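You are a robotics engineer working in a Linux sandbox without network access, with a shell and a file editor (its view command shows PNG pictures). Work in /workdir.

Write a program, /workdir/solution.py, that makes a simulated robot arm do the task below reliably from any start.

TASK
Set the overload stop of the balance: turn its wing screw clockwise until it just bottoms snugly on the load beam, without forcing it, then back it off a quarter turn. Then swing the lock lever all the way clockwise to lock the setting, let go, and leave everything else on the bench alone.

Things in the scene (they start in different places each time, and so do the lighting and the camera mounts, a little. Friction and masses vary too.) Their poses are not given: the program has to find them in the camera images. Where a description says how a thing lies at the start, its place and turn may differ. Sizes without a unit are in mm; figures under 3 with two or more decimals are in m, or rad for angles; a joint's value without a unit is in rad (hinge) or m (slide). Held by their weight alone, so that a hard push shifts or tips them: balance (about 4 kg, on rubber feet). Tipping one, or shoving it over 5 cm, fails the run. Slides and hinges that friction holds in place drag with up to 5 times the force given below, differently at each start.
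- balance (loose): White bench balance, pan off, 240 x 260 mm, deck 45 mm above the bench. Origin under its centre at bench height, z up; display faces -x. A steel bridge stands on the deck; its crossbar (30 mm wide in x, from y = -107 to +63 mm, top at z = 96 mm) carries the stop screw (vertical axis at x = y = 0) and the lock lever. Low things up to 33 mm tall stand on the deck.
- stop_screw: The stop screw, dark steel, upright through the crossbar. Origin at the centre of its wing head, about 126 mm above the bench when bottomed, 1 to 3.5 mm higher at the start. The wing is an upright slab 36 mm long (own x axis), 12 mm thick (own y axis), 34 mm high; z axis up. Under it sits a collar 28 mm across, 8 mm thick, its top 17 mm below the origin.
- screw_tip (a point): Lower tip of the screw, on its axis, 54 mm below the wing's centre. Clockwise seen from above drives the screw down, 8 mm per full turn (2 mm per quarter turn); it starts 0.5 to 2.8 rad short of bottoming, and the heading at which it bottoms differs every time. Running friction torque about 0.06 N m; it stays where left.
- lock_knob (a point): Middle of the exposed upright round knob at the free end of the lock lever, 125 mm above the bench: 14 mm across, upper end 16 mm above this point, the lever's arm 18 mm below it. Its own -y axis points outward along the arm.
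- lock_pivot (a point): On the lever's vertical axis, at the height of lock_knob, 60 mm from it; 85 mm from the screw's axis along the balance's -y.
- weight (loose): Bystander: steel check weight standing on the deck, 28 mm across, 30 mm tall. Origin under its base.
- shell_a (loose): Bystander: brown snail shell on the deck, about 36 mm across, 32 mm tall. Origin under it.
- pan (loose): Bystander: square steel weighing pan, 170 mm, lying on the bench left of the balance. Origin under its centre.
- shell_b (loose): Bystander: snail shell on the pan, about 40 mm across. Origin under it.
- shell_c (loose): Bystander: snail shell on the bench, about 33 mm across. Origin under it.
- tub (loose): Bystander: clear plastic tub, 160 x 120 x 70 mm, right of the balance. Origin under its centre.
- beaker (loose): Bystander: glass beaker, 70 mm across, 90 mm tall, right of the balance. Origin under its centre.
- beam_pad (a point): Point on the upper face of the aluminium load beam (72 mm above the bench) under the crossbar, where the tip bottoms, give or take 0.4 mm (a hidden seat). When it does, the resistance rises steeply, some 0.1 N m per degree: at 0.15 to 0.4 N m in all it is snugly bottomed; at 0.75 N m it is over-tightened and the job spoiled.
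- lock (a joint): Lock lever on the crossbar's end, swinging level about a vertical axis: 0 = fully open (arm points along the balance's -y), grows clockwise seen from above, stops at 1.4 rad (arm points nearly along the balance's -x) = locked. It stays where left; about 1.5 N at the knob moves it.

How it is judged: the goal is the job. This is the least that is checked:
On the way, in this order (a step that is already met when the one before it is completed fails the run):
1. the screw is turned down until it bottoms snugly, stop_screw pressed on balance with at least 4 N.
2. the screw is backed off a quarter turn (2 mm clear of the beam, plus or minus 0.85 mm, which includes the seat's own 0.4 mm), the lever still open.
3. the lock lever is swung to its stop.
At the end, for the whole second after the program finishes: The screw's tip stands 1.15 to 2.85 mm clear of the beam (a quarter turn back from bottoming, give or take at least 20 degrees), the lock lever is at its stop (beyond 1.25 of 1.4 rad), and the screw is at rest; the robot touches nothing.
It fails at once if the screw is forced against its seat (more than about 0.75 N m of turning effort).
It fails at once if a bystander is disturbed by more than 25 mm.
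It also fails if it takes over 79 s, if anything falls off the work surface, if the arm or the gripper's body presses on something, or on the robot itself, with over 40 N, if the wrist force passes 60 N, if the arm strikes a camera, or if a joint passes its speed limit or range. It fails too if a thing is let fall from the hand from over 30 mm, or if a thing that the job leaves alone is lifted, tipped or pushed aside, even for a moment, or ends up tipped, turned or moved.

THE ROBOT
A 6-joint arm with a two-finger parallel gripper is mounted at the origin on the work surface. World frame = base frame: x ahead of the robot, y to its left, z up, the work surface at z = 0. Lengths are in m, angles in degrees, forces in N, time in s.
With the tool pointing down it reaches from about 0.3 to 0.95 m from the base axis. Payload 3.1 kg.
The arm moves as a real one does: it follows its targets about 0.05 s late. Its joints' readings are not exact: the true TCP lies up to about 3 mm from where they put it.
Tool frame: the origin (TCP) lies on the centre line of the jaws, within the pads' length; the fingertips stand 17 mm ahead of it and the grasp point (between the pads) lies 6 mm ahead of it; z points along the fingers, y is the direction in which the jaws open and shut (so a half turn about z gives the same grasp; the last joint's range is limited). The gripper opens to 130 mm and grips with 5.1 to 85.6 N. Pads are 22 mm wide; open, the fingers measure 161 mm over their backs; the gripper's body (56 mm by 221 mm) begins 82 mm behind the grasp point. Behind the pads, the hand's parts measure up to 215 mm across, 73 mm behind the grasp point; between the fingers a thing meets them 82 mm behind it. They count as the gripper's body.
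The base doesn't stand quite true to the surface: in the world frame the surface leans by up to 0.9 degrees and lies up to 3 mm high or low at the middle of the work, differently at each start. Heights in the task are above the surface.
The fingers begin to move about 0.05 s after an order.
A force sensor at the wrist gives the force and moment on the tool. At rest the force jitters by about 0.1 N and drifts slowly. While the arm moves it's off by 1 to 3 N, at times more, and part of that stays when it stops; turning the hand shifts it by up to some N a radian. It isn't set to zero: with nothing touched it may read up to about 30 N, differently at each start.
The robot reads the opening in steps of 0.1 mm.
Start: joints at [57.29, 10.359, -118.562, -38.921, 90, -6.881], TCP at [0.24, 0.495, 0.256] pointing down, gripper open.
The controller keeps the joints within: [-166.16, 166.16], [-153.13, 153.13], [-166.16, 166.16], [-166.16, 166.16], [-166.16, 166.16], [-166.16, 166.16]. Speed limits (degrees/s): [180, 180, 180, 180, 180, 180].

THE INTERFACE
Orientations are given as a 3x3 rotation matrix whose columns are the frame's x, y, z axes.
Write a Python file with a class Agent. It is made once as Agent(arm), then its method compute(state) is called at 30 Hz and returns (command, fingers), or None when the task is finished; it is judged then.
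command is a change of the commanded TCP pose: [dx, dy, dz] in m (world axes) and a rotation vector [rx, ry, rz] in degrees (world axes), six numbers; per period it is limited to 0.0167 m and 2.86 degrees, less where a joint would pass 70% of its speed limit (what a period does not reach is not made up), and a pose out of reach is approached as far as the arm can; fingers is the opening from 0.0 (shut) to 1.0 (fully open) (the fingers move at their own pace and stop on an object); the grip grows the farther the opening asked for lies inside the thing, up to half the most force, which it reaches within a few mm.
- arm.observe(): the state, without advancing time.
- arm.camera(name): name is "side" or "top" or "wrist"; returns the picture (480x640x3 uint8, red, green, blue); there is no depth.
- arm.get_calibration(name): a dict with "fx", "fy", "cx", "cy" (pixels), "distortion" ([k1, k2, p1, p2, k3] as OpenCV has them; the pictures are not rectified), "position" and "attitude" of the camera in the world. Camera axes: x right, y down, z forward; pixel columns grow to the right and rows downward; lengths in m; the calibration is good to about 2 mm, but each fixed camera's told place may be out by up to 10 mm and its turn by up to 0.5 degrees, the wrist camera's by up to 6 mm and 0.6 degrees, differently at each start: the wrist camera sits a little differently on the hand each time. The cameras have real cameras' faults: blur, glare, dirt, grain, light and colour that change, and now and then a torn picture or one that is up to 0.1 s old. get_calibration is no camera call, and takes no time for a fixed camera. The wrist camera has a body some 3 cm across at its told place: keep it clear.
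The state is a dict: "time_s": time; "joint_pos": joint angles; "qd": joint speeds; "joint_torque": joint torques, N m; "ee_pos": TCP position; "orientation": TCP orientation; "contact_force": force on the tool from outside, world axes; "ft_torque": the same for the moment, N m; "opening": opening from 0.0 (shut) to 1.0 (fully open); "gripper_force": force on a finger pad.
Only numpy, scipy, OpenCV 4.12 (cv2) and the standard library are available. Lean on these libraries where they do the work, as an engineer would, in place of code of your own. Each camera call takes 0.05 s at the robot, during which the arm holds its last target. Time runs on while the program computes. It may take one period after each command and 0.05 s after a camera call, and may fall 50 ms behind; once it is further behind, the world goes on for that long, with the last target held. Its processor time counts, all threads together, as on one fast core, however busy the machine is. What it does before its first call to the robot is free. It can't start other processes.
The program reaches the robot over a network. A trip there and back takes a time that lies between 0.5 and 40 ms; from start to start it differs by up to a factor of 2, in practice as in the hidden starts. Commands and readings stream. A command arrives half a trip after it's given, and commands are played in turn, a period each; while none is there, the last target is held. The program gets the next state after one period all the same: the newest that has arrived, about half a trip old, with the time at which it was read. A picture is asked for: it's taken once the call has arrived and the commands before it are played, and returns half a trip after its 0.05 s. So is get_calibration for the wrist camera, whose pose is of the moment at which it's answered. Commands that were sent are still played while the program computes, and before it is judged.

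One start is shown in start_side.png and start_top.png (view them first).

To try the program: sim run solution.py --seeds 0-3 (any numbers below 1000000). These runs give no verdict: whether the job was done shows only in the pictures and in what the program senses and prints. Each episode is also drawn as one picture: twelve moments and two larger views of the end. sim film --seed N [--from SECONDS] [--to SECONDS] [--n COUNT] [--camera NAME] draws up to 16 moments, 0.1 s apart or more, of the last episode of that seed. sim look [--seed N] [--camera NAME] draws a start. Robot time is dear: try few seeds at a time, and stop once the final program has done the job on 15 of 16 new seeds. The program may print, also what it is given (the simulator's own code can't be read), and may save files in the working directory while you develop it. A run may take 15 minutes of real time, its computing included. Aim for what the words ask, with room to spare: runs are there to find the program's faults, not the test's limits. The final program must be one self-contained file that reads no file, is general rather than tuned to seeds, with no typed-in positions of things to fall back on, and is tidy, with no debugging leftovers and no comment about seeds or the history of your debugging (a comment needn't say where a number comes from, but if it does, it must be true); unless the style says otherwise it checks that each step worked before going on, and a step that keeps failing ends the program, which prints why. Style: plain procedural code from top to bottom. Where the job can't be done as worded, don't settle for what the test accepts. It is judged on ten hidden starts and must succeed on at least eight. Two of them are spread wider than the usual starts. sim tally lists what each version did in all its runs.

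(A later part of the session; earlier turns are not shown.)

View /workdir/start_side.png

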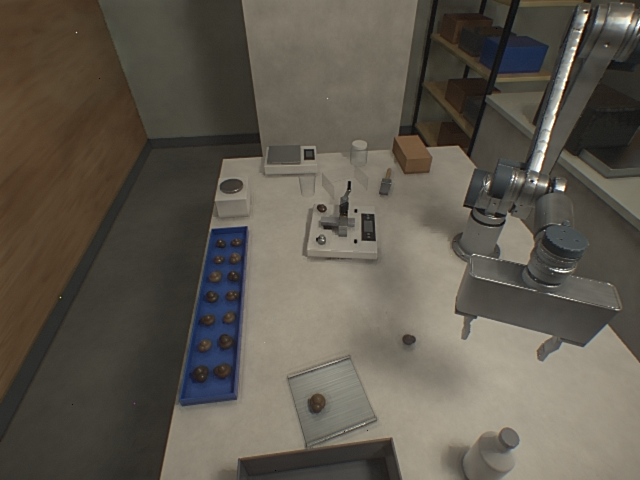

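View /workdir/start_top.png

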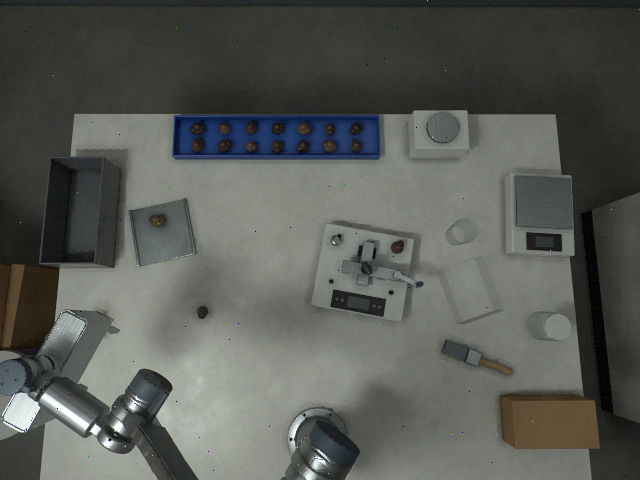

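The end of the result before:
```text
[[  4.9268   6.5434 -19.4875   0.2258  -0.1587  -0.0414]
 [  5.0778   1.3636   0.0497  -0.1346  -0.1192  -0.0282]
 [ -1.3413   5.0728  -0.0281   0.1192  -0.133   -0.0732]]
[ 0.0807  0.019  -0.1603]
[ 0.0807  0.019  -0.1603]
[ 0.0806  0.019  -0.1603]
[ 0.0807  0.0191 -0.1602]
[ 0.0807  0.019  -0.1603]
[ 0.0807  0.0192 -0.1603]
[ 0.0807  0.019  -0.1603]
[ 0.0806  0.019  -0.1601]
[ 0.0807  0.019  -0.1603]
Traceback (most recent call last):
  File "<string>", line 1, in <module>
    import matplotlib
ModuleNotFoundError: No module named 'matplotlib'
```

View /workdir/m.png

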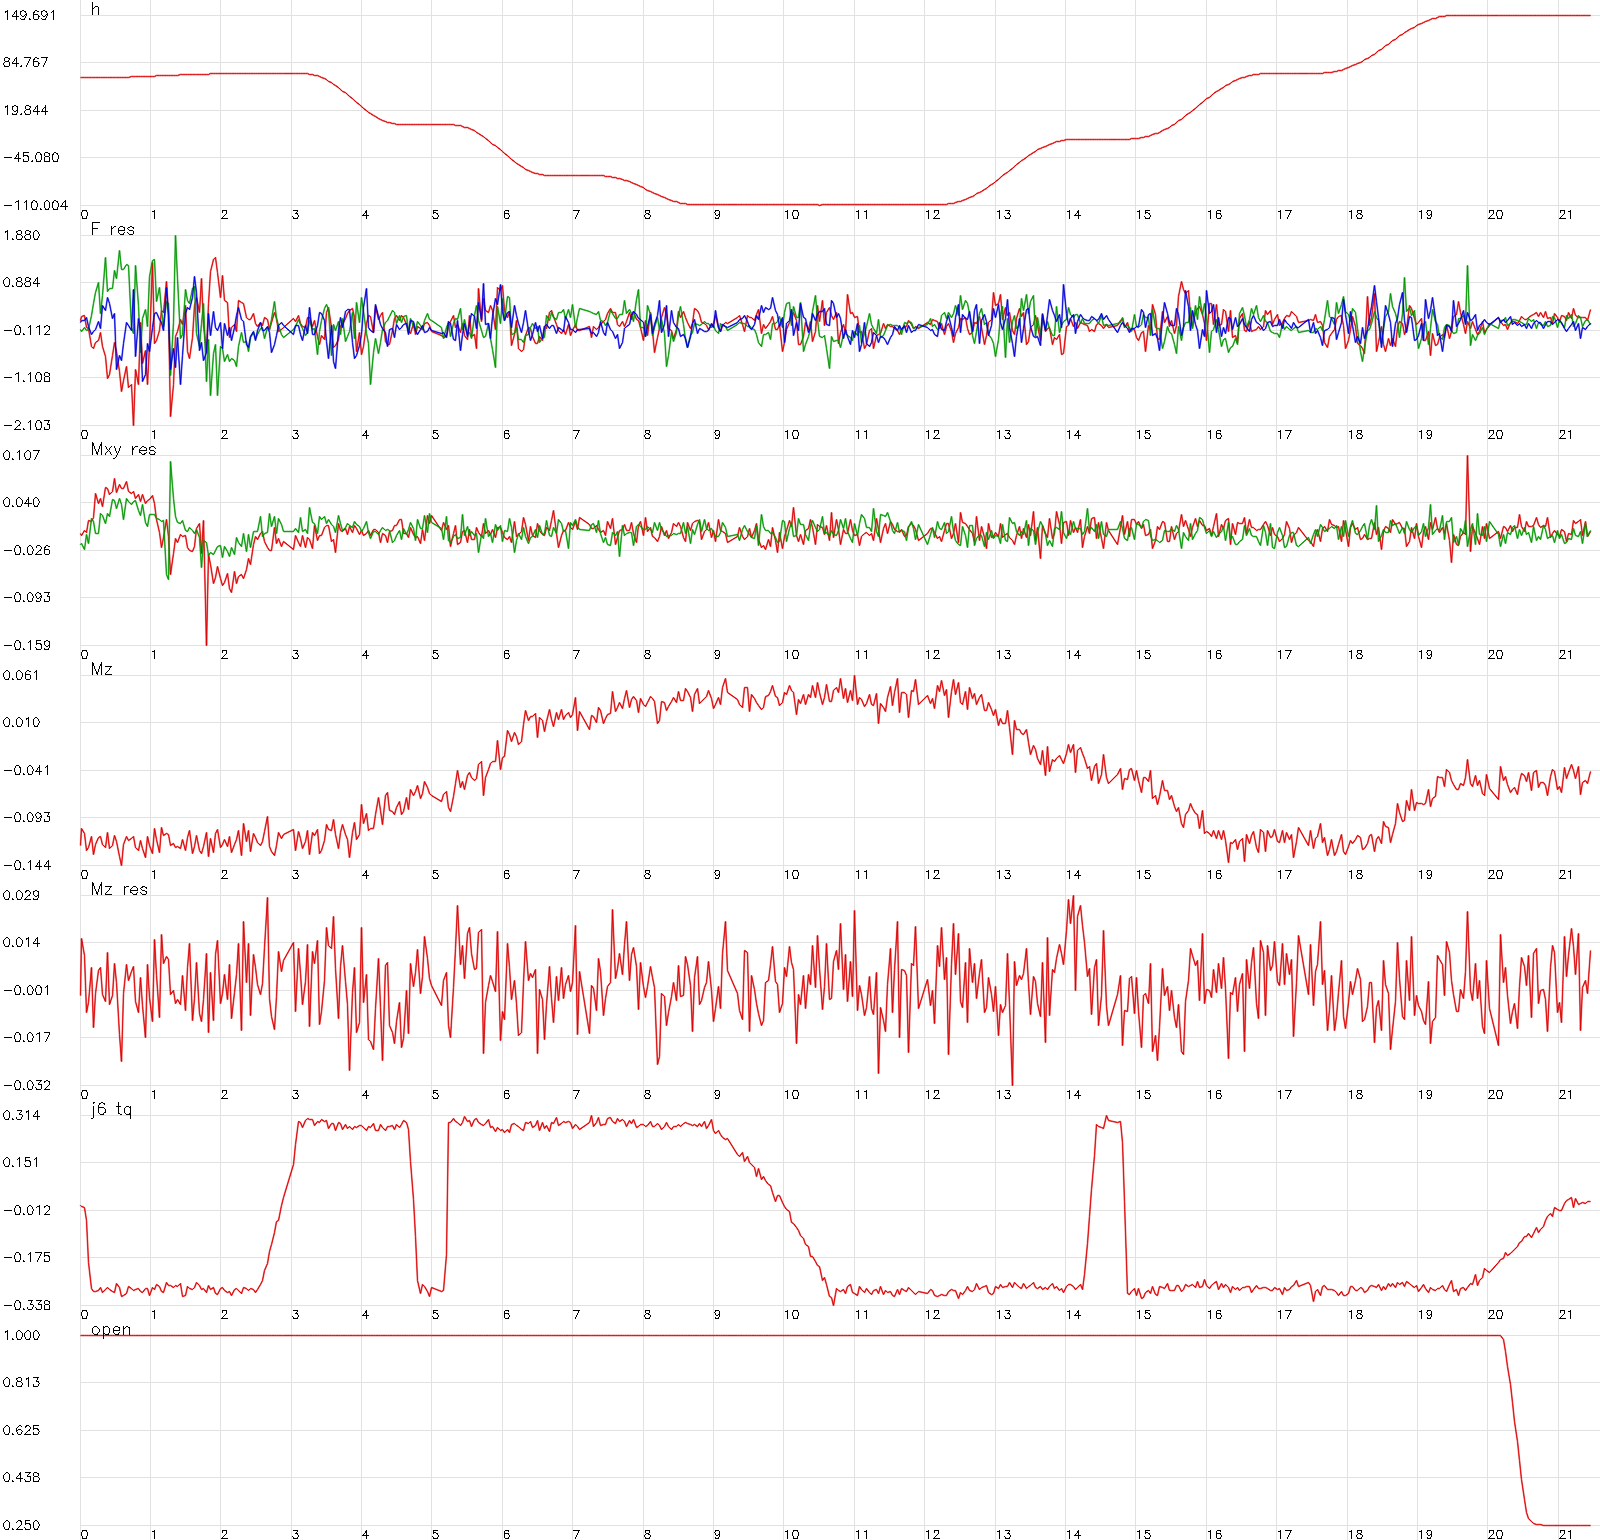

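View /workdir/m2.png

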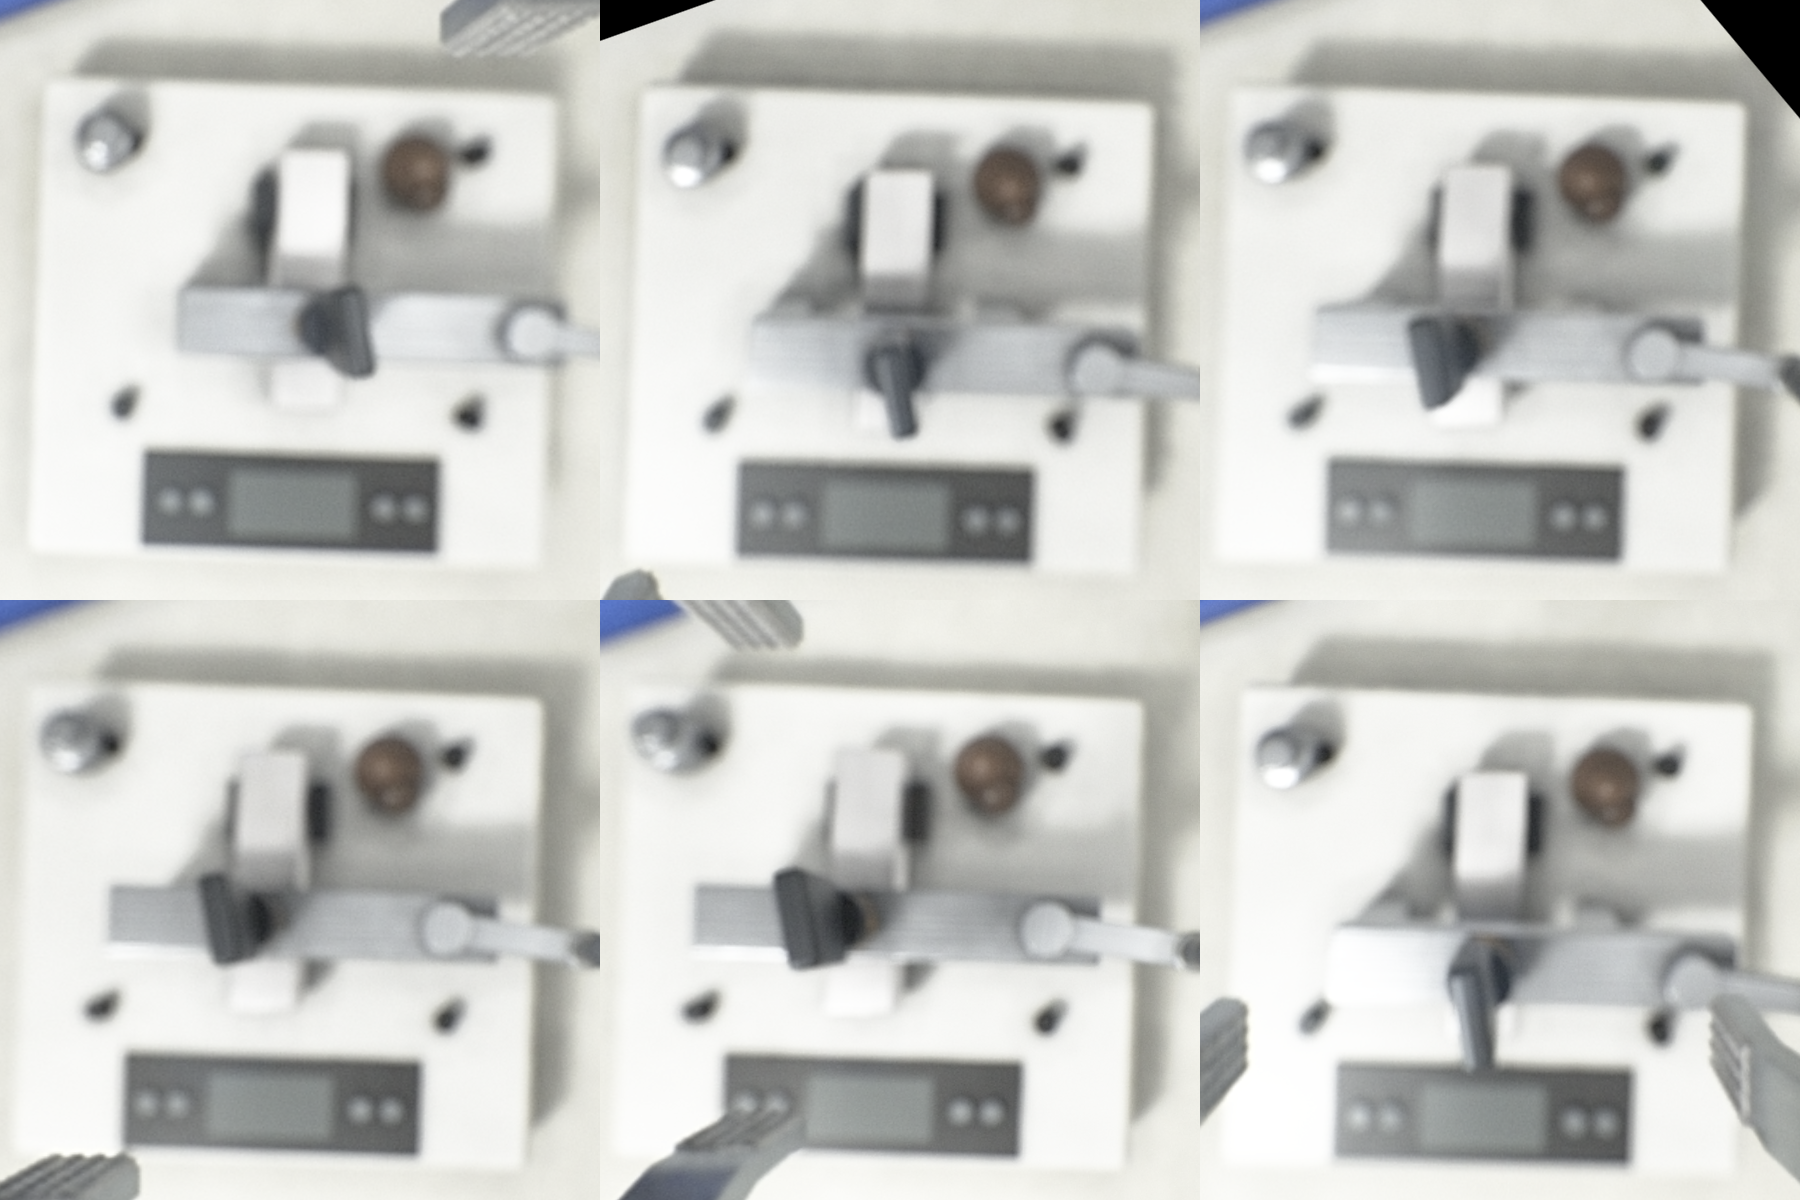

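```bash
cd /workdir; cat > solution.py <<'E'
"""Set the overload stop of a bench balance and lock it.

The top camera finds the balance roughly. Wrist pictures taken at four headings
then give the balance, the wing and the lever, while the same turning of the hand
gives the force sensor's zero. The screw's seat and the lever's stop are found by
feel. Lengths are in m, angles in degrees, forces in N, torques in N m.
"""
from types import SimpleNamespace

import cv2
import numpy as np
from scipy.optimize import least_squares
from scipy.spatial.transform import Rotation

cv2.setNumThreads(1)

# The balance, in its own frame.
PANEL_X, PANEL_Z = -0.092, 0.046          # centre of the dark display panel
PANEL_HALF = np.array([0.025, 0.075])
WING_HALF = np.array([0.018, 0.006])
WING_TOP = 0.145
WING_WIDTH = 0.012
LEAD = 0.008 / 360                        # screw travel per degree
PIVOT_Y, LEVER_LENGTH = -0.085, 0.060
KNOB_TOP, KNOB_RADIUS = 0.141, 0.007
LEVER_STOP, LEVER_LOCKED = np.degrees([1.4, 1.3])

# The robot.
DT = 1 / 30
MAX_OPENING = 0.130
WRIST_LIMIT = 162.0
SURVEY_HEIGHT = 0.26                      # of the TCP, over the bench
GRIP_HEIGHT = 0.136
CLEAR_HEIGHT = 0.185
CLEAR_ROWS = 285                          # the hand fills the wrist picture below this row


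class Failure(Exception):
    """A step did not work; the message says why."""


# ---------------------------------------------------------------- geometry

def wrap(angle, period=360.0):
    return (angle + period / 2) % period - period / 2


def turn_z(angle):
    return Rotation.from_euler("z", angle, degrees=True).as_matrix()


def pointing_down(heading):
    return turn_z(heading) @ np.diag([1.0, -1.0, -1.0])


def heading_of(rotation):
    return np.degrees(np.arctan2(rotation[1][0], rotation[0][0]))


def frame(origin, rotation):
    return SimpleNamespace(origin=np.array(origin, float), rotation=np.array(rotation, float))


def to_world(pose, points):
    return np.asarray(points) @ pose.rotation.T + pose.origin


def knob_place(lever, height):
    """The knob's axis in the balance's frame at this lever angle."""
    return np.array([0, PIVOT_Y, height]) + turn_z(-lever) @ [0, -LEVER_LENGTH, 0]


# ------------------------------------------------------------------ vision

def take_view(arm, name):
    """A grey picture (the median of three, against torn ones) with its calibration."""
    a, b, c = (cv2.cvtColor(arm.camera(name), cv2.COLOR_RGB2GRAY) for _ in range(3))
    grey = cv2.medianBlur(np.clip(c, np.minimum(a, b), np.maximum(a, b)), 3)
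    lens = arm.get_calibration(name)
    return SimpleNamespace(grey=grey.astype(np.float32), lens=lens,
                           pose=frame(lens["position"], lens["attitude"]))


def project(view, points):
    """Pixel columns and rows of world points."""
    lens = view.lens
    local = (points - view.pose.origin) @ view.pose.rotation
    x, y = local[..., 0] / local[..., 2], local[..., 1] / local[..., 2]
    k1, k2, p1, p2, k3 = lens["distortion"]
    r2 = x * x + y * y
    radial = 1 + r2 * (k1 + r2 * (k2 + r2 * k3))
    u = x * radial + 2 * p1 * x * y + p2 * (r2 + 2 * x * x)
    v = y * radial + 2 * p2 * x * y + p1 * (r2 + 2 * y * y)
    return ((u * lens["fx"] + lens["cx"]).astype(np.float32),
            (v * lens["fy"] + lens["cy"]).astype(np.float32))


def sample(view, points):
    """Brightness seen at a 2-D array of world points."""
    return cv2.remap(view.grey, *project(view, points), cv2.INTER_LINEAR,
                     borderMode=cv2.BORDER_REPLICATE)


def level_grid(centre, half_x, half_y, step):
    """Points of a level patch: x runs down the rows, y along the columns."""
    nx, ny = round(half_x / step), round(half_y / step)
    x, y = np.mgrid[-nx:nx + 1, -ny:ny + 1] * step
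    return np.stack([x, y, 0 * x], -1) + centre


def in_box(points, centre, half):
    return np.all(np.abs(points[..., :2] - centre) <= half, axis=-1)


def draw_deck(points):
    """Rough brightness of the balance from above at points of its own frame."""
    shade = np.ones(points.shape[:2], np.float32)
    shade[in_box(points, [0, -0.022], [0.015, 0.085])] = 0.6
    shade[in_box(points, [0, 0], 0.012)] = 0.3
    shade[in_box(points, [PANEL_X, 0], PANEL_HALF)] = 0.25
    shade[in_box(points, [PANEL_X, 0], [0.016, 0.032])] = 0.45
    return shade


def deck_templates():
    """The balance's look at each heading, around the point between panel and screw."""
    grid = level_grid([0, 0, 0], 0.093, 0.093, 0.003)
    return [(yaw, cv2.GaussianBlur(draw_deck(grid @ turn_z(yaw) + [-0.045, 0, 0]), (0, 0), 1))
            for yaw in range(-180, 180, 5)]


def best_match(picture, templates):
    """Score, label and centre pixel (row, column) of the template that fits best."""
    found = []
    for label, template in templates:
        _, score, _, (column, row) = cv2.minMaxLoc(
            cv2.matchTemplate(picture, template, cv2.TM_CCOEFF_NORMED))
        found.append((score, label, (row + template.shape[0] // 2, column + template.shape[1] // 2)))
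    return max(found)


def find_balance(view, templates):
    """Rough pose of the balance from the top camera, searched over the arm's reach."""
    grid = level_grid([0.55, 0, PANEL_Z], 0.36, 0.55, 0.003)
    score, yaw, pixel = best_match(sample(view, grid), templates)
    if score < 0.5:
        raise Failure(f"no balance in the top picture (match {score:.2f})")
    return frame(grid[pixel] + turn_z(yaw) @ [0.045, 0, -PANEL_Z], turn_z(yaw))


def panel_outline(view, balance):
    """Rays (camera axes) to points on the panel's rim, and the side each lies on."""
    centre = np.array([PANEL_X, 0, PANEL_Z])
    search = level_grid(centre, 0.070, 0.125, 0.0015)
    patch = level_grid([0, 0, 0], 0.033, 0.087, 0.0015)
    templates = [(yaw, draw_deck(patch @ turn_z(yaw) + centre)) for yaw in range(-8, 9, 2)]
    score, yaw, pixel = best_match(sample(view, to_world(balance, search)), templates)
    if score < 0.6:
        return None
    panel = frame(to_world(balance, search[pixel]), balance.rotation @ turn_z(yaw))

    step = 0.00025
    across = np.arange(-28, 29) * step
    points, sides = [], []
    for axis, count in ((0, 8), (1, 4)):
        for sign in (-1, 1):
            for along in np.linspace(-1, 1, count) * (PANEL_HALF[1 - axis] - 0.011):
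                strip = np.zeros((9, len(across), 3))
                strip[..., axis] = sign * (PANEL_HALF[axis] + across)
                strip[..., 1 - axis] = along + np.linspace(-0.004, 0.004, 9)[:, None]
                strip = to_world(panel, strip)
                profile = sample(view, strip).mean(0)
                slope = np.gradient(cv2.GaussianBlur(profile[None], (0, 0), 3)[0])
                weight = np.maximum(slope - 0.6 * slope.max(), 0)
                if profile[-8:].mean() > 1.25 * profile.min() and weight[[0, -1]].sum() == 0 < weight.sum():
                    points.append(np.average(strip[4], axis=0, weights=weight))
                    sides.append((axis, sign))
    if len(points) < 12:
        return None
    return (np.array(points) - view.pose.origin) @ view.pose.rotation, np.array(sides)


def refine_balance(views, rough):
    """Fit the balance's pose and the wrist camera's mounting error to the panel's rim."""
    outlines = [(view, panel_outline(view, rough)) for view in views]
    outlines = [(view, outline) for view, outline in outlines if outline is not None]
    if len(outlines) < 3:
        raise Failure("the wrist camera does not see the balance's display panel")

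    def unpack(x):
        tilt = Rotation.from_rotvec(x[3:6], degrees=True).as_matrix()
        mount = frame(x[6:9] / 1000, Rotation.from_rotvec(x[9:12], degrees=True).as_matrix())
        return frame(rough.origin + x[:3] / 1000, tilt @ rough.rotation), mount

    def rim_errors(x):
        balance, mount = unpack(x)
        errors = []
        for view, (rays, sides) in outlines:
            camera = remounted(view, mount).pose
            eye = (camera.origin - balance.origin) @ balance.rotation
            rays = rays @ camera.rotation.T @ balance.rotation
            hits = eye + rays * (PANEL_Z - eye[2]) / rays[:, 2:] - [PANEL_X, 0, 0]
            axis, sign = sides.T
            errors.append(1000 * (sign * hits[np.arange(len(hits)), axis] - PANEL_HALF[axis]) + x[12])
        return np.concatenate(errors)

    # Expected spread (mm, degrees) of: balance place, its turn, camera place, its turn, blur.
    spread = np.array([50, 50, 3, 0.4, 0.4, 20, 3, 3, 3, 0.3, 0.3, 0.3, 1])
    fit = least_squares(lambda x: np.r_[rim_errors(x) / 0.4, x / spread], np.zeros(13),
                        loss="soft_l1", x_scale=spread, ftol=1e-4)
    error = np.median(np.abs(rim_errors(fit.x)))
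    if error > 0.8:
        raise Failure(f"the wrist pictures disagree about the balance by {error:.1f} mm")
    return unpack(fit.x)


def remounted(view, mount):
    """The view with its camera's mounting error taken out."""
    pose = frame(to_world(view.pose, mount.origin), view.pose.rotation @ mount.rotation)
    return SimpleNamespace(grey=view.grey, lens=view.lens, pose=pose)


def cross_section(views, points):
    """Brightest sighting of each point: it stays dark only inside a dark thing."""
    return np.max([sample(view, points) for view in views], axis=0)


def find_wing(views, balance):
    """World position of the middle of the wing's top, and the wing's heading."""
    grid = to_world(balance, level_grid([0, 0, WING_TOP], 0.029, 0.029, 0.0005))
    patch = level_grid([0, 0, 0], 0.024, 0.024, 0.0005)
    templates = [(yaw, cv2.GaussianBlur(1 - np.float32(in_box(patch @ turn_z(yaw), 0, WING_HALF)), (0, 0), 2))
                 for yaw in range(-90, 90, 2)]
    score, yaw, pixel = best_match(cross_section(views, grid), templates)
    if score < 0.5:
        raise Failure(f"the screw's wing is not to be seen (match {score:.2f})")
    return grid[pixel], heading_of(balance.rotation) + yaw


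def find_lever(views, balance):
    """The lever's angle: where on its arc the dark knob shows."""
    patch = level_grid([0, 0, 0], 0.014, 0.014, 0.001)
    radius = np.linalg.norm(patch, axis=-1)
    core, ring = radius < 0.8 * KNOB_RADIUS, (radius > 1.3 * KNOB_RADIUS) & (radius < 2 * KNOB_RADIUS)
    found = [(0.0, 0.0)]
    for lever in np.arange(-10, LEVER_STOP + 10):
        points = to_world(balance, patch + knob_place(lever, KNOB_TOP - 0.002))
        clear = [view for view in views if 0 < project(view, points[14, 14])[1] < CLEAR_ROWS]
        if clear:
            section = cross_section(clear, points)
            found.append((1 - section[core].mean() / section[ring].mean(), lever))
    contrast, lever = max(found)
    if contrast < 0.2:
        raise Failure(f"the lever's knob is not to be seen (contrast {contrast:.2f})")
    return lever
E
cat > a2.py <<'E'
import pickle,time
from solution import *
import solution as S
np.set_printoptions(precision=4,suppress=True)
class A:
    def __init__(s,im,c): s.im=im;s.c=c
    def camera(s,n): return s.im
    def get_calibration(s,n): return s.c
bm=S.best_match
def b2(p,t):
    r=bm(p,t); print('  match',r); return r
S.best_match=b2
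im,c,_=pickle.load(open('d/p0_top.pk','rb'))
T=deck_templates()
for f in [f'pics/look_{i}.png' for i in range(6,0,-1)]+['start_top.png']:
    b=find_balance(take_view(A(cv2.imread(f)[:,:,::-1].copy(),c),''),T);print(b.origin)
t=time.process_time();b=find_balance(take_view(A(im,c),''),T);print(b.origin,time.process_time()-t)
l,p=pickle.load(open('d/p1.pk','rb'))
o=[]
for idx in ([0,1,2,3],[4,5,6,7],range(8)):
    V=[take_view(A(*p[i][:2]),'') for i in idx]
    t=time.process_time();B,M=refine_balance(V,b);print(B.origin,heading_of(B.rotation),B.rotation[:,2],M.origin,Rotation.from_matrix(M.rotation).as_rotvec(degrees=True),time.process_time()-t)
    V=[remounted(v,M) for v in V]
    w,h=find_wing(V,B);print((w-B.origin)@B.rotation,h,find_lever(V,B),time.process_time()-t)
    o.append(cross_section(V,to_world(B,level_grid([0,-.06,.144],.06,.12,.0004))))
cv2.imwrite('m.png',np.vstack(o))
E
python3 a2.py
```

View /workdir/m.png

```text
  match (0.7966189980506897, 170, (87, 240))
[0.4067 0.1788 0.    ]
  match (0.8167498111724854, 160, (89, 182))
[0.4147 0.0124 0.    ]
  match (0.6893461346626282, 170, (187, 54))
[ 0.7067 -0.3792  0.    ]
  match (0.8093425035476685, 160, (79, 196))
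[0.3847 0.0544 0.    ]
  match (0.7794243097305298, 20, (126, 237))
[0.6103 0.1774 0.    ]
  match (0.7950755953788757, 155, (94, 167))
[ 0.4312 -0.029   0.    ]
  match (0.8244358897209167, 170, (41, 146))
[ 0.2687 -0.1032  0.    ]
  match (0.7951589226722717, 155, (94, 167))
[ 0.4312 -0.029   0.    ] 0.1889204529999997
  match (0.9218333959579468, 4, (51, 89))
  match (0.9171370267868042, 4, (54, 88))
  match (0.8985967040061951, 4, (54, 85))
  match (0.9157970547676086, 4, (52, 83))
[ 0.4216 -0.0347  0.0006] 158.0590608827461 [ 0.0051 -0.0081  1.    ] [-0.0016 -0.0013  0.0002] [0.422  0.121  0.0804] 0.2762429639999997
  match (0.10445861518383026, -28, (61, 68))
Traceback (most recent call last):
  File "/workdir/a2.py", line 24, in <module>
    w,h=find_wing(V,B);print((w-B.origin)@B.rotation,h,find_lever(V,B),time.process_time()-t)
        ~~~~~~~~~^^^^^
  File "/workdir/solution.py", line 236, in find_wing
    raise Failure(f"the screw's wing is not to be seen (match {score:.2f})")
solution.Failure: the screw's wing is not to be seen (match 0.10)
```

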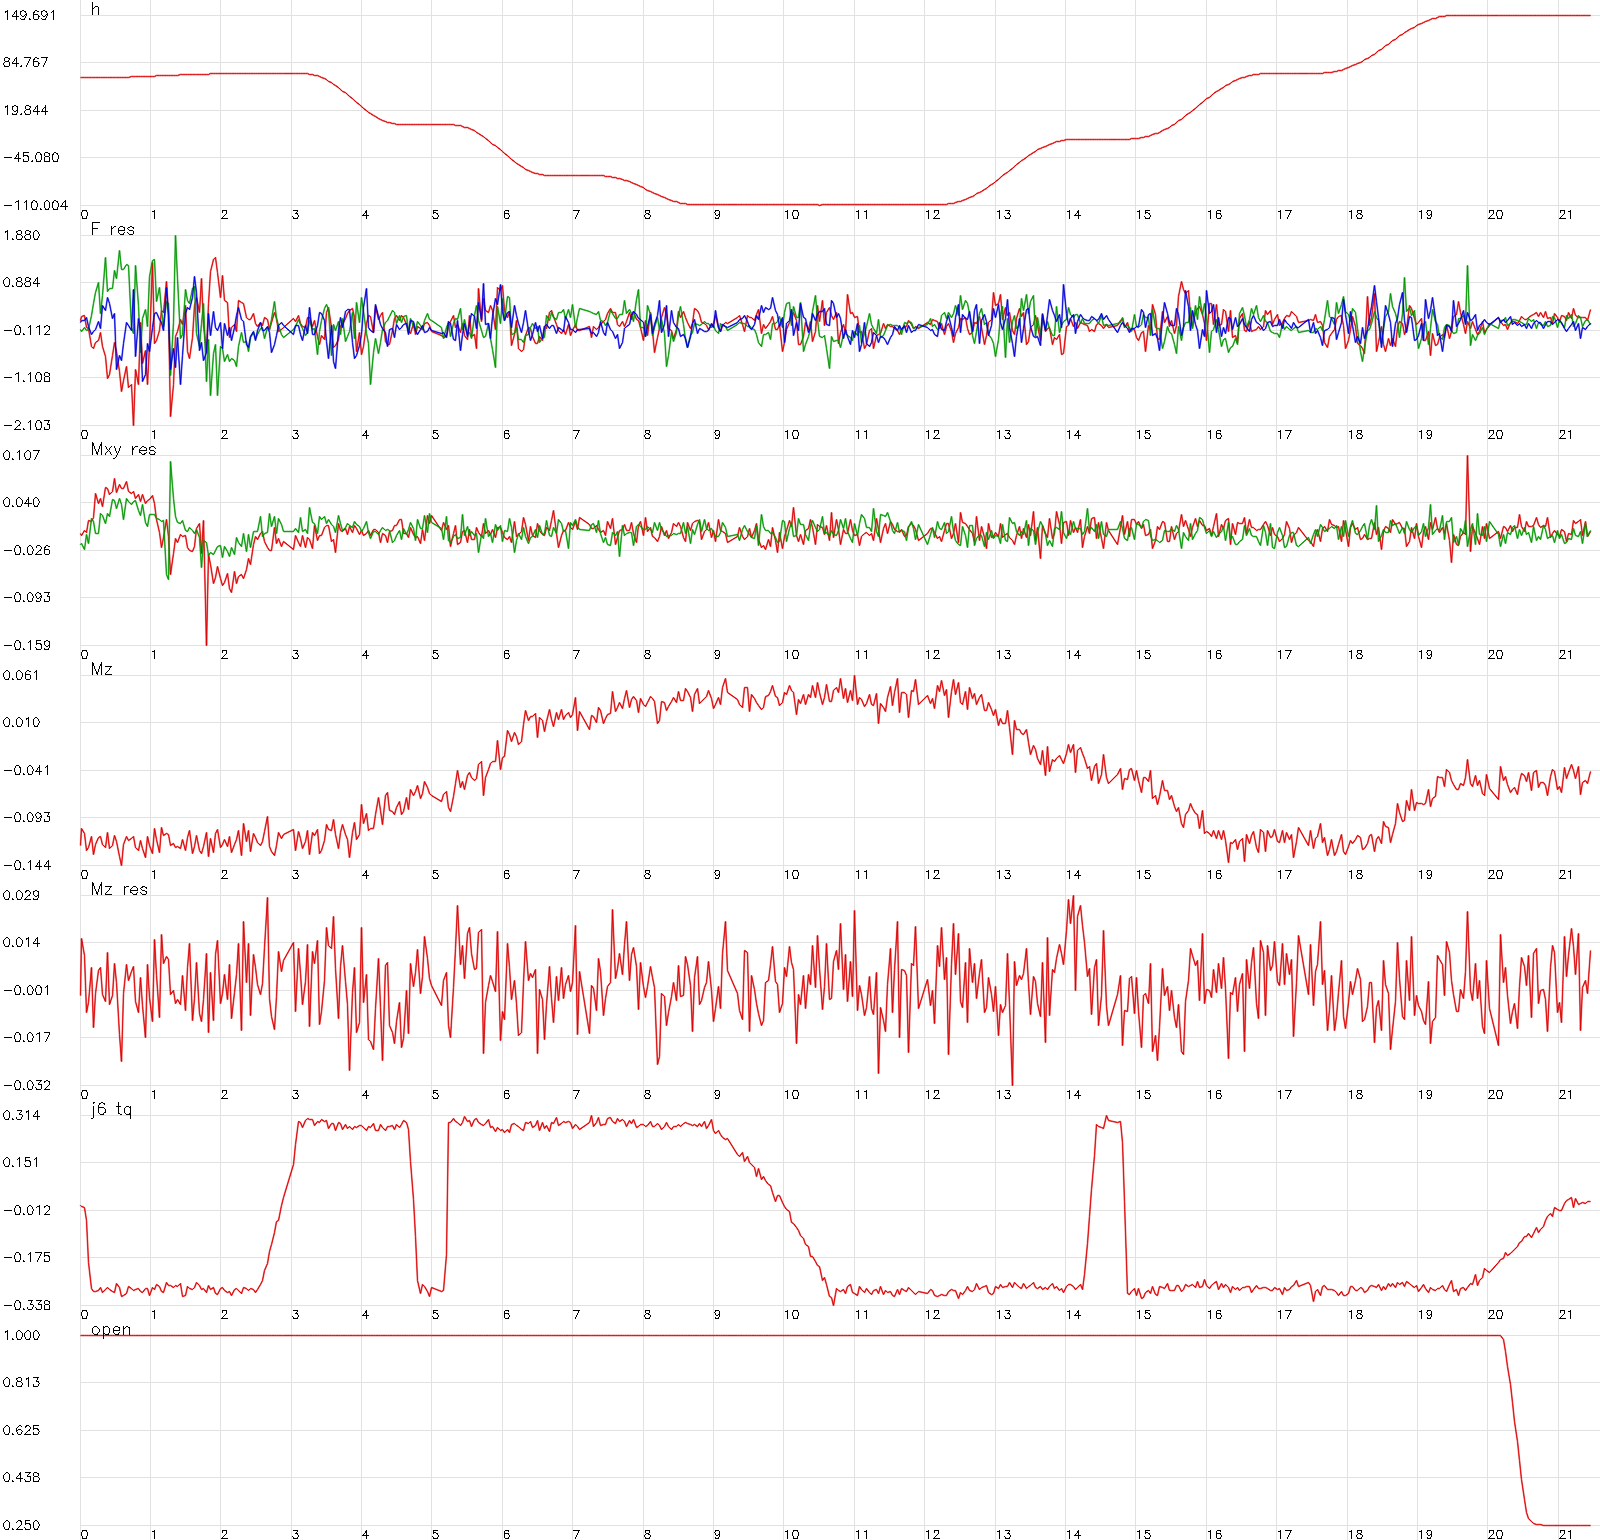

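```bash
cd /workdir; cat > a3.py <<'E'
import pickle
from solution import *
class A:
    def __init__(s,im,c): s.im=im;s.c=c
    def camera(s,n): return s.im
    def get_calibration(s,n): return s.c
im,c,_=pickle.load(open('d/p0_top.pk','rb'))
T=deck_templates();o=[]
for f in [f'pics/look_{i}.png' for i in (1,2,3,5,6)]+['start_top.png']:
    v=take_view(A(cv2.imread(f)[:,:,::-1].copy(),c),'')
    b=find_balance(v,T)
    if b.rotation[0,0]<0: b=frame(to_world(b,[-.184,0,0]),b.rotation@turn_z(180))
    o.append(sample(v,to_world(b,level_grid([0,0,.046],.17,.17,.00075))))
cv2.imwrite('m.png',np.vstack([np.hstack(o[:3]),np.hstack(o[3:])]))
E
python3 a3.py
```

View /workdir/m.png

```text
[ WARN:0@2.361] global loadsave.cpp:1063 imwrite_ Unsupported depth image for selected encoder is fallbacked to CV_8U.
```

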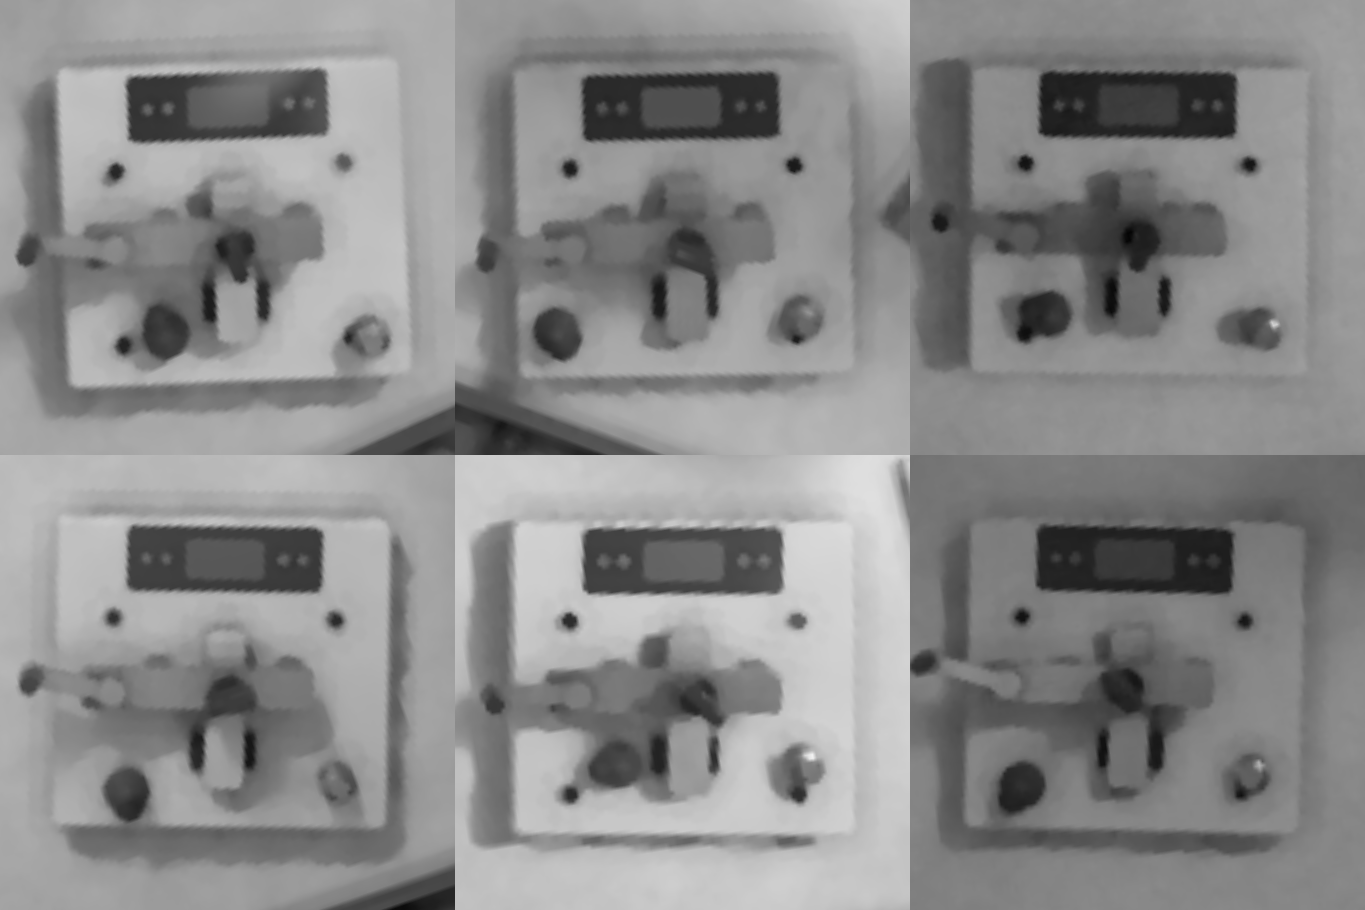

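```bash
cd /workdir; python3 - <<'E'
s=open('solution.py').read()
a=s.index('def draw_deck');b=s.index('def best_match')
s=s[:a]+'''def panel_templates(yaws, step, reach):
    """The display panel's look on the white deck at each of these headings."""
    grid = level_grid([0, 0, 0], *reach, step)
    templates = []
    for yaw in yaws:
        points = grid @ turn_z(yaw)
        shade = 1 - 0.75 * in_box(points, PANEL_HALF) + 0.2 * in_box(points, SCREEN_HALF)
        templates.append((yaw, cv2.GaussianBlur(np.float32(shade), (0, 0), 0.7)))
    return templates


'''+s[b:]
s=s.replace('''def in_box(points, centre, half):
    return np.all(np.abs(points[..., :2] - centre) <= half, axis=-1)''','''def in_box(points, half):
    return np.all(np.abs(points[..., :2]) <= half, axis=-1)''').replace('turn_z(yaw), 0, WING_HALF','turn_z(yaw), WING_HALF')
s=s.replace('''WING_HALF = np''','''SCREEN_HALF = np.array([0.016, 0.032])    # the lighter screen in its middle
DARK_SPOTS = [(-0.05, -0.085, 0.05), (-0.05, 0.085, 0.05), (0, 0, 0.12)]   # two pegs, the screw
WING_HALF = np''')
a=s.index('def find_balance');b=s.index('def panel_outline')
s=s[:a]+'''def find_balance(view):
    """Rough pose of the balance from the top camera, searched over the arm's reach."""
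    grid = level_grid([0.55, 0, PANEL_Z], 0.40, 0.55, 0.003)
    picture = sample(view, grid)
    candidates = []
    for yaw, template in panel_templates(range(-90, 90, 4), 0.003, (0.087, 0.087)):
        near_panel = in_box(level_grid([0, 0, 0], 0.087, 0.087, 0.003) @ turn_z(yaw), PANEL_HALF + 0.012)
        rows, columns = np.flatnonzero(near_panel.any(1)), np.flatnonzero(near_panel.any(0))
        candidates.append((yaw, template[rows[0]:rows[-1] + 1, columns[0]:columns[-1] + 1]))
    score, yaw, pixel = best_match(picture, candidates)
    if score < 0.6:
        raise Failure(f"no balance in the top picture (match {score:.2f})")

    # The panel looks the same half a turn round; the pegs and the screw tell which way it faces.
    def spottiness(pose):
        patches = [sample(view, to_world(pose, level_grid(spot, 0.018, 0.018, 0.002))) for spot in DARK_SPOTS]
        return np.median([1 - patch.min() / (patch.max() + 1) for patch in patches])

    return max((frame(grid[pixel] - turn_z(h) @ [PANEL_X, 0, PANEL_Z], turn_z(h)) for h in (yaw, yaw + 180)),
               key=spottiness)


'''+s[b:]
# tidy: templates crop themselves
s=s.replace('''def panel_templates(yaws, step, reach):''','''def panel_templates(yaws, step):''').replace("grid = level_grid([0, 0, 0], *reach, step)\n    templates = []\n    for yaw in yaws:\n        points = grid @ turn_z(yaw)",
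"templates = []\n    for yaw in yaws:\n        reach = np.abs(turn_z(yaw)[:2, :2]) @ PANEL_HALF + 0.009\n        points = level_grid([0, 0, 0], *reach, step) @ turn_z(yaw)")
a=s.index('    picture = sample(view, grid)\n    candidates');b=s.index('    if score < 0.6:\n        raise')
s=s[:a]+"    score, yaw, pixel = best_match(sample(view, grid), panel_templates(range(-90, 90, 4), 0.003))\n"+s[b:]
s=s.replace('''    centre = np.array([PANEL_X, 0, PANEL_Z])
    search = level_grid(centre, 0.070, 0.125, 0.0015)
    patch = level_grid([0, 0, 0], 0.033, 0.087, 0.0015)
    templates = [(yaw, draw_deck(patch @ turn_z(yaw) + centre)) for yaw in range(-8, 9, 2)]
''','''    search = level_grid([PANEL_X, 0, PANEL_Z], 0.080, 0.125, 0.0015)
    templates = panel_templates(range(-6, 7, 2), 0.0015)
''')
open('solution.py','w').write(s)
E
sed -i 's/T=deck_templates()//; s/,T)/)/g; s/;print(b.origin)/;print(b.origin,heading_of(b.rotation))/' a2.py; python3 a2.py
```

View /workdir/m.png

```text
  match (0.9574073553085327, -10, (116, 237))
[0.5896 0.146  0.    ] -9.999999999999998
  match (0.9334473013877869, -22, (116, 176))
[ 0.5843 -0.0555  0.    ] -22.0
  match (0.8158159852027893, 2, (133, 160))
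[ 0.6419 -0.0658  0.    ] 2.0
  match (0.9115031361579895, -18, (107, 191))
[ 0.5595 -0.0044  0.    ] -18.0
  match (0.9394015073776245, 22, (125, 231))
[0.6113 0.1785 0.    ] 22.0
  match (0.9175431728363037, -22, (121, 160))
[ 0.5993 -0.1035  0.    ] -22.0
  match (0.9471919536590576, -10, (69, 143))
[ 0.4486 -0.136   0.    ] -9.999999999999998
  match (0.9176189303398132, -22, (121, 160))
[ 0.5993 -0.1035  0.    ] 0.20278501100000002
  match (0.9598205089569092, 0, (49, 78))
  match (0.9445593357086182, 0, (46, 79))
  match (0.9287967681884766, 0, (46, 83))
  match (0.935278058052063, 0, (48, 84))
[ 0.5923 -0.1035 -0.0001] -21.9532295322741 [ 0.0059 -0.0087  0.9999] [-0.0016 -0.0012 -0.0005] [0.4069 0.1214 0.0837] 0.2620821860000002
  match (0.784673810005188, 10, (58, 57))
[ 0.     -0.0005  0.145 ] -11.9532295322741 10.0 0.5189346910000001
  match (0.8835520148277283, 0, (48, 84))
  match (0.8696550130844116, 2, (45, 79))
  match (0.9226623773574829, 0, (49, 78))
  match (0.963114321231842, 0, (52, 81))
[ 0.5922 -0.1033 -0.0001] -22.021131641525507 [-0.0005 -0.0108  0.9999] [-0.003  -0.0037 -0.0008] [0.0743 0.2941 0.1106] 0.22895461100000025
  match (0.7469040155410767, 8, (56, 57))
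[-0.001  -0.0005  0.145 ] -14.021131641525507 12.0 0.4712696089999997
  match (0.9598205089569092, 0, (49, 78))
  match (0.9445593357086182, 0, (46, 79))
  match (0.9287967681884766, 0, (46, 83))
  match (0.935278058052063, 0, (48, 84))
  match (0.8835520148277283, 0, (48, 84))
  match (0.8696550130844116, 2, (45, 79))
  match (0.9226623773574829, 0, (49, 78))
  match (0.963114321231842, 0, (52, 81))
[ 0.5921 -0.1033  0.    ] -22.156371668336917 [ 0.0087 -0.015   0.9998] [-0.0033 -0.003  -0.0007] [0.1284 0.3424 0.2291] 0.4587891150000001
  match (0.7697387933731079, 8, (54, 57))
[-0.002  -0.0005  0.145 ] -14.156371668336917 10.0 0.7530324359999998
[ WARN:0@4.495] global loadsave.cpp:1063 imwrite_ Unsupported depth image for selected encoder is fallbacked to CV_8U.
```

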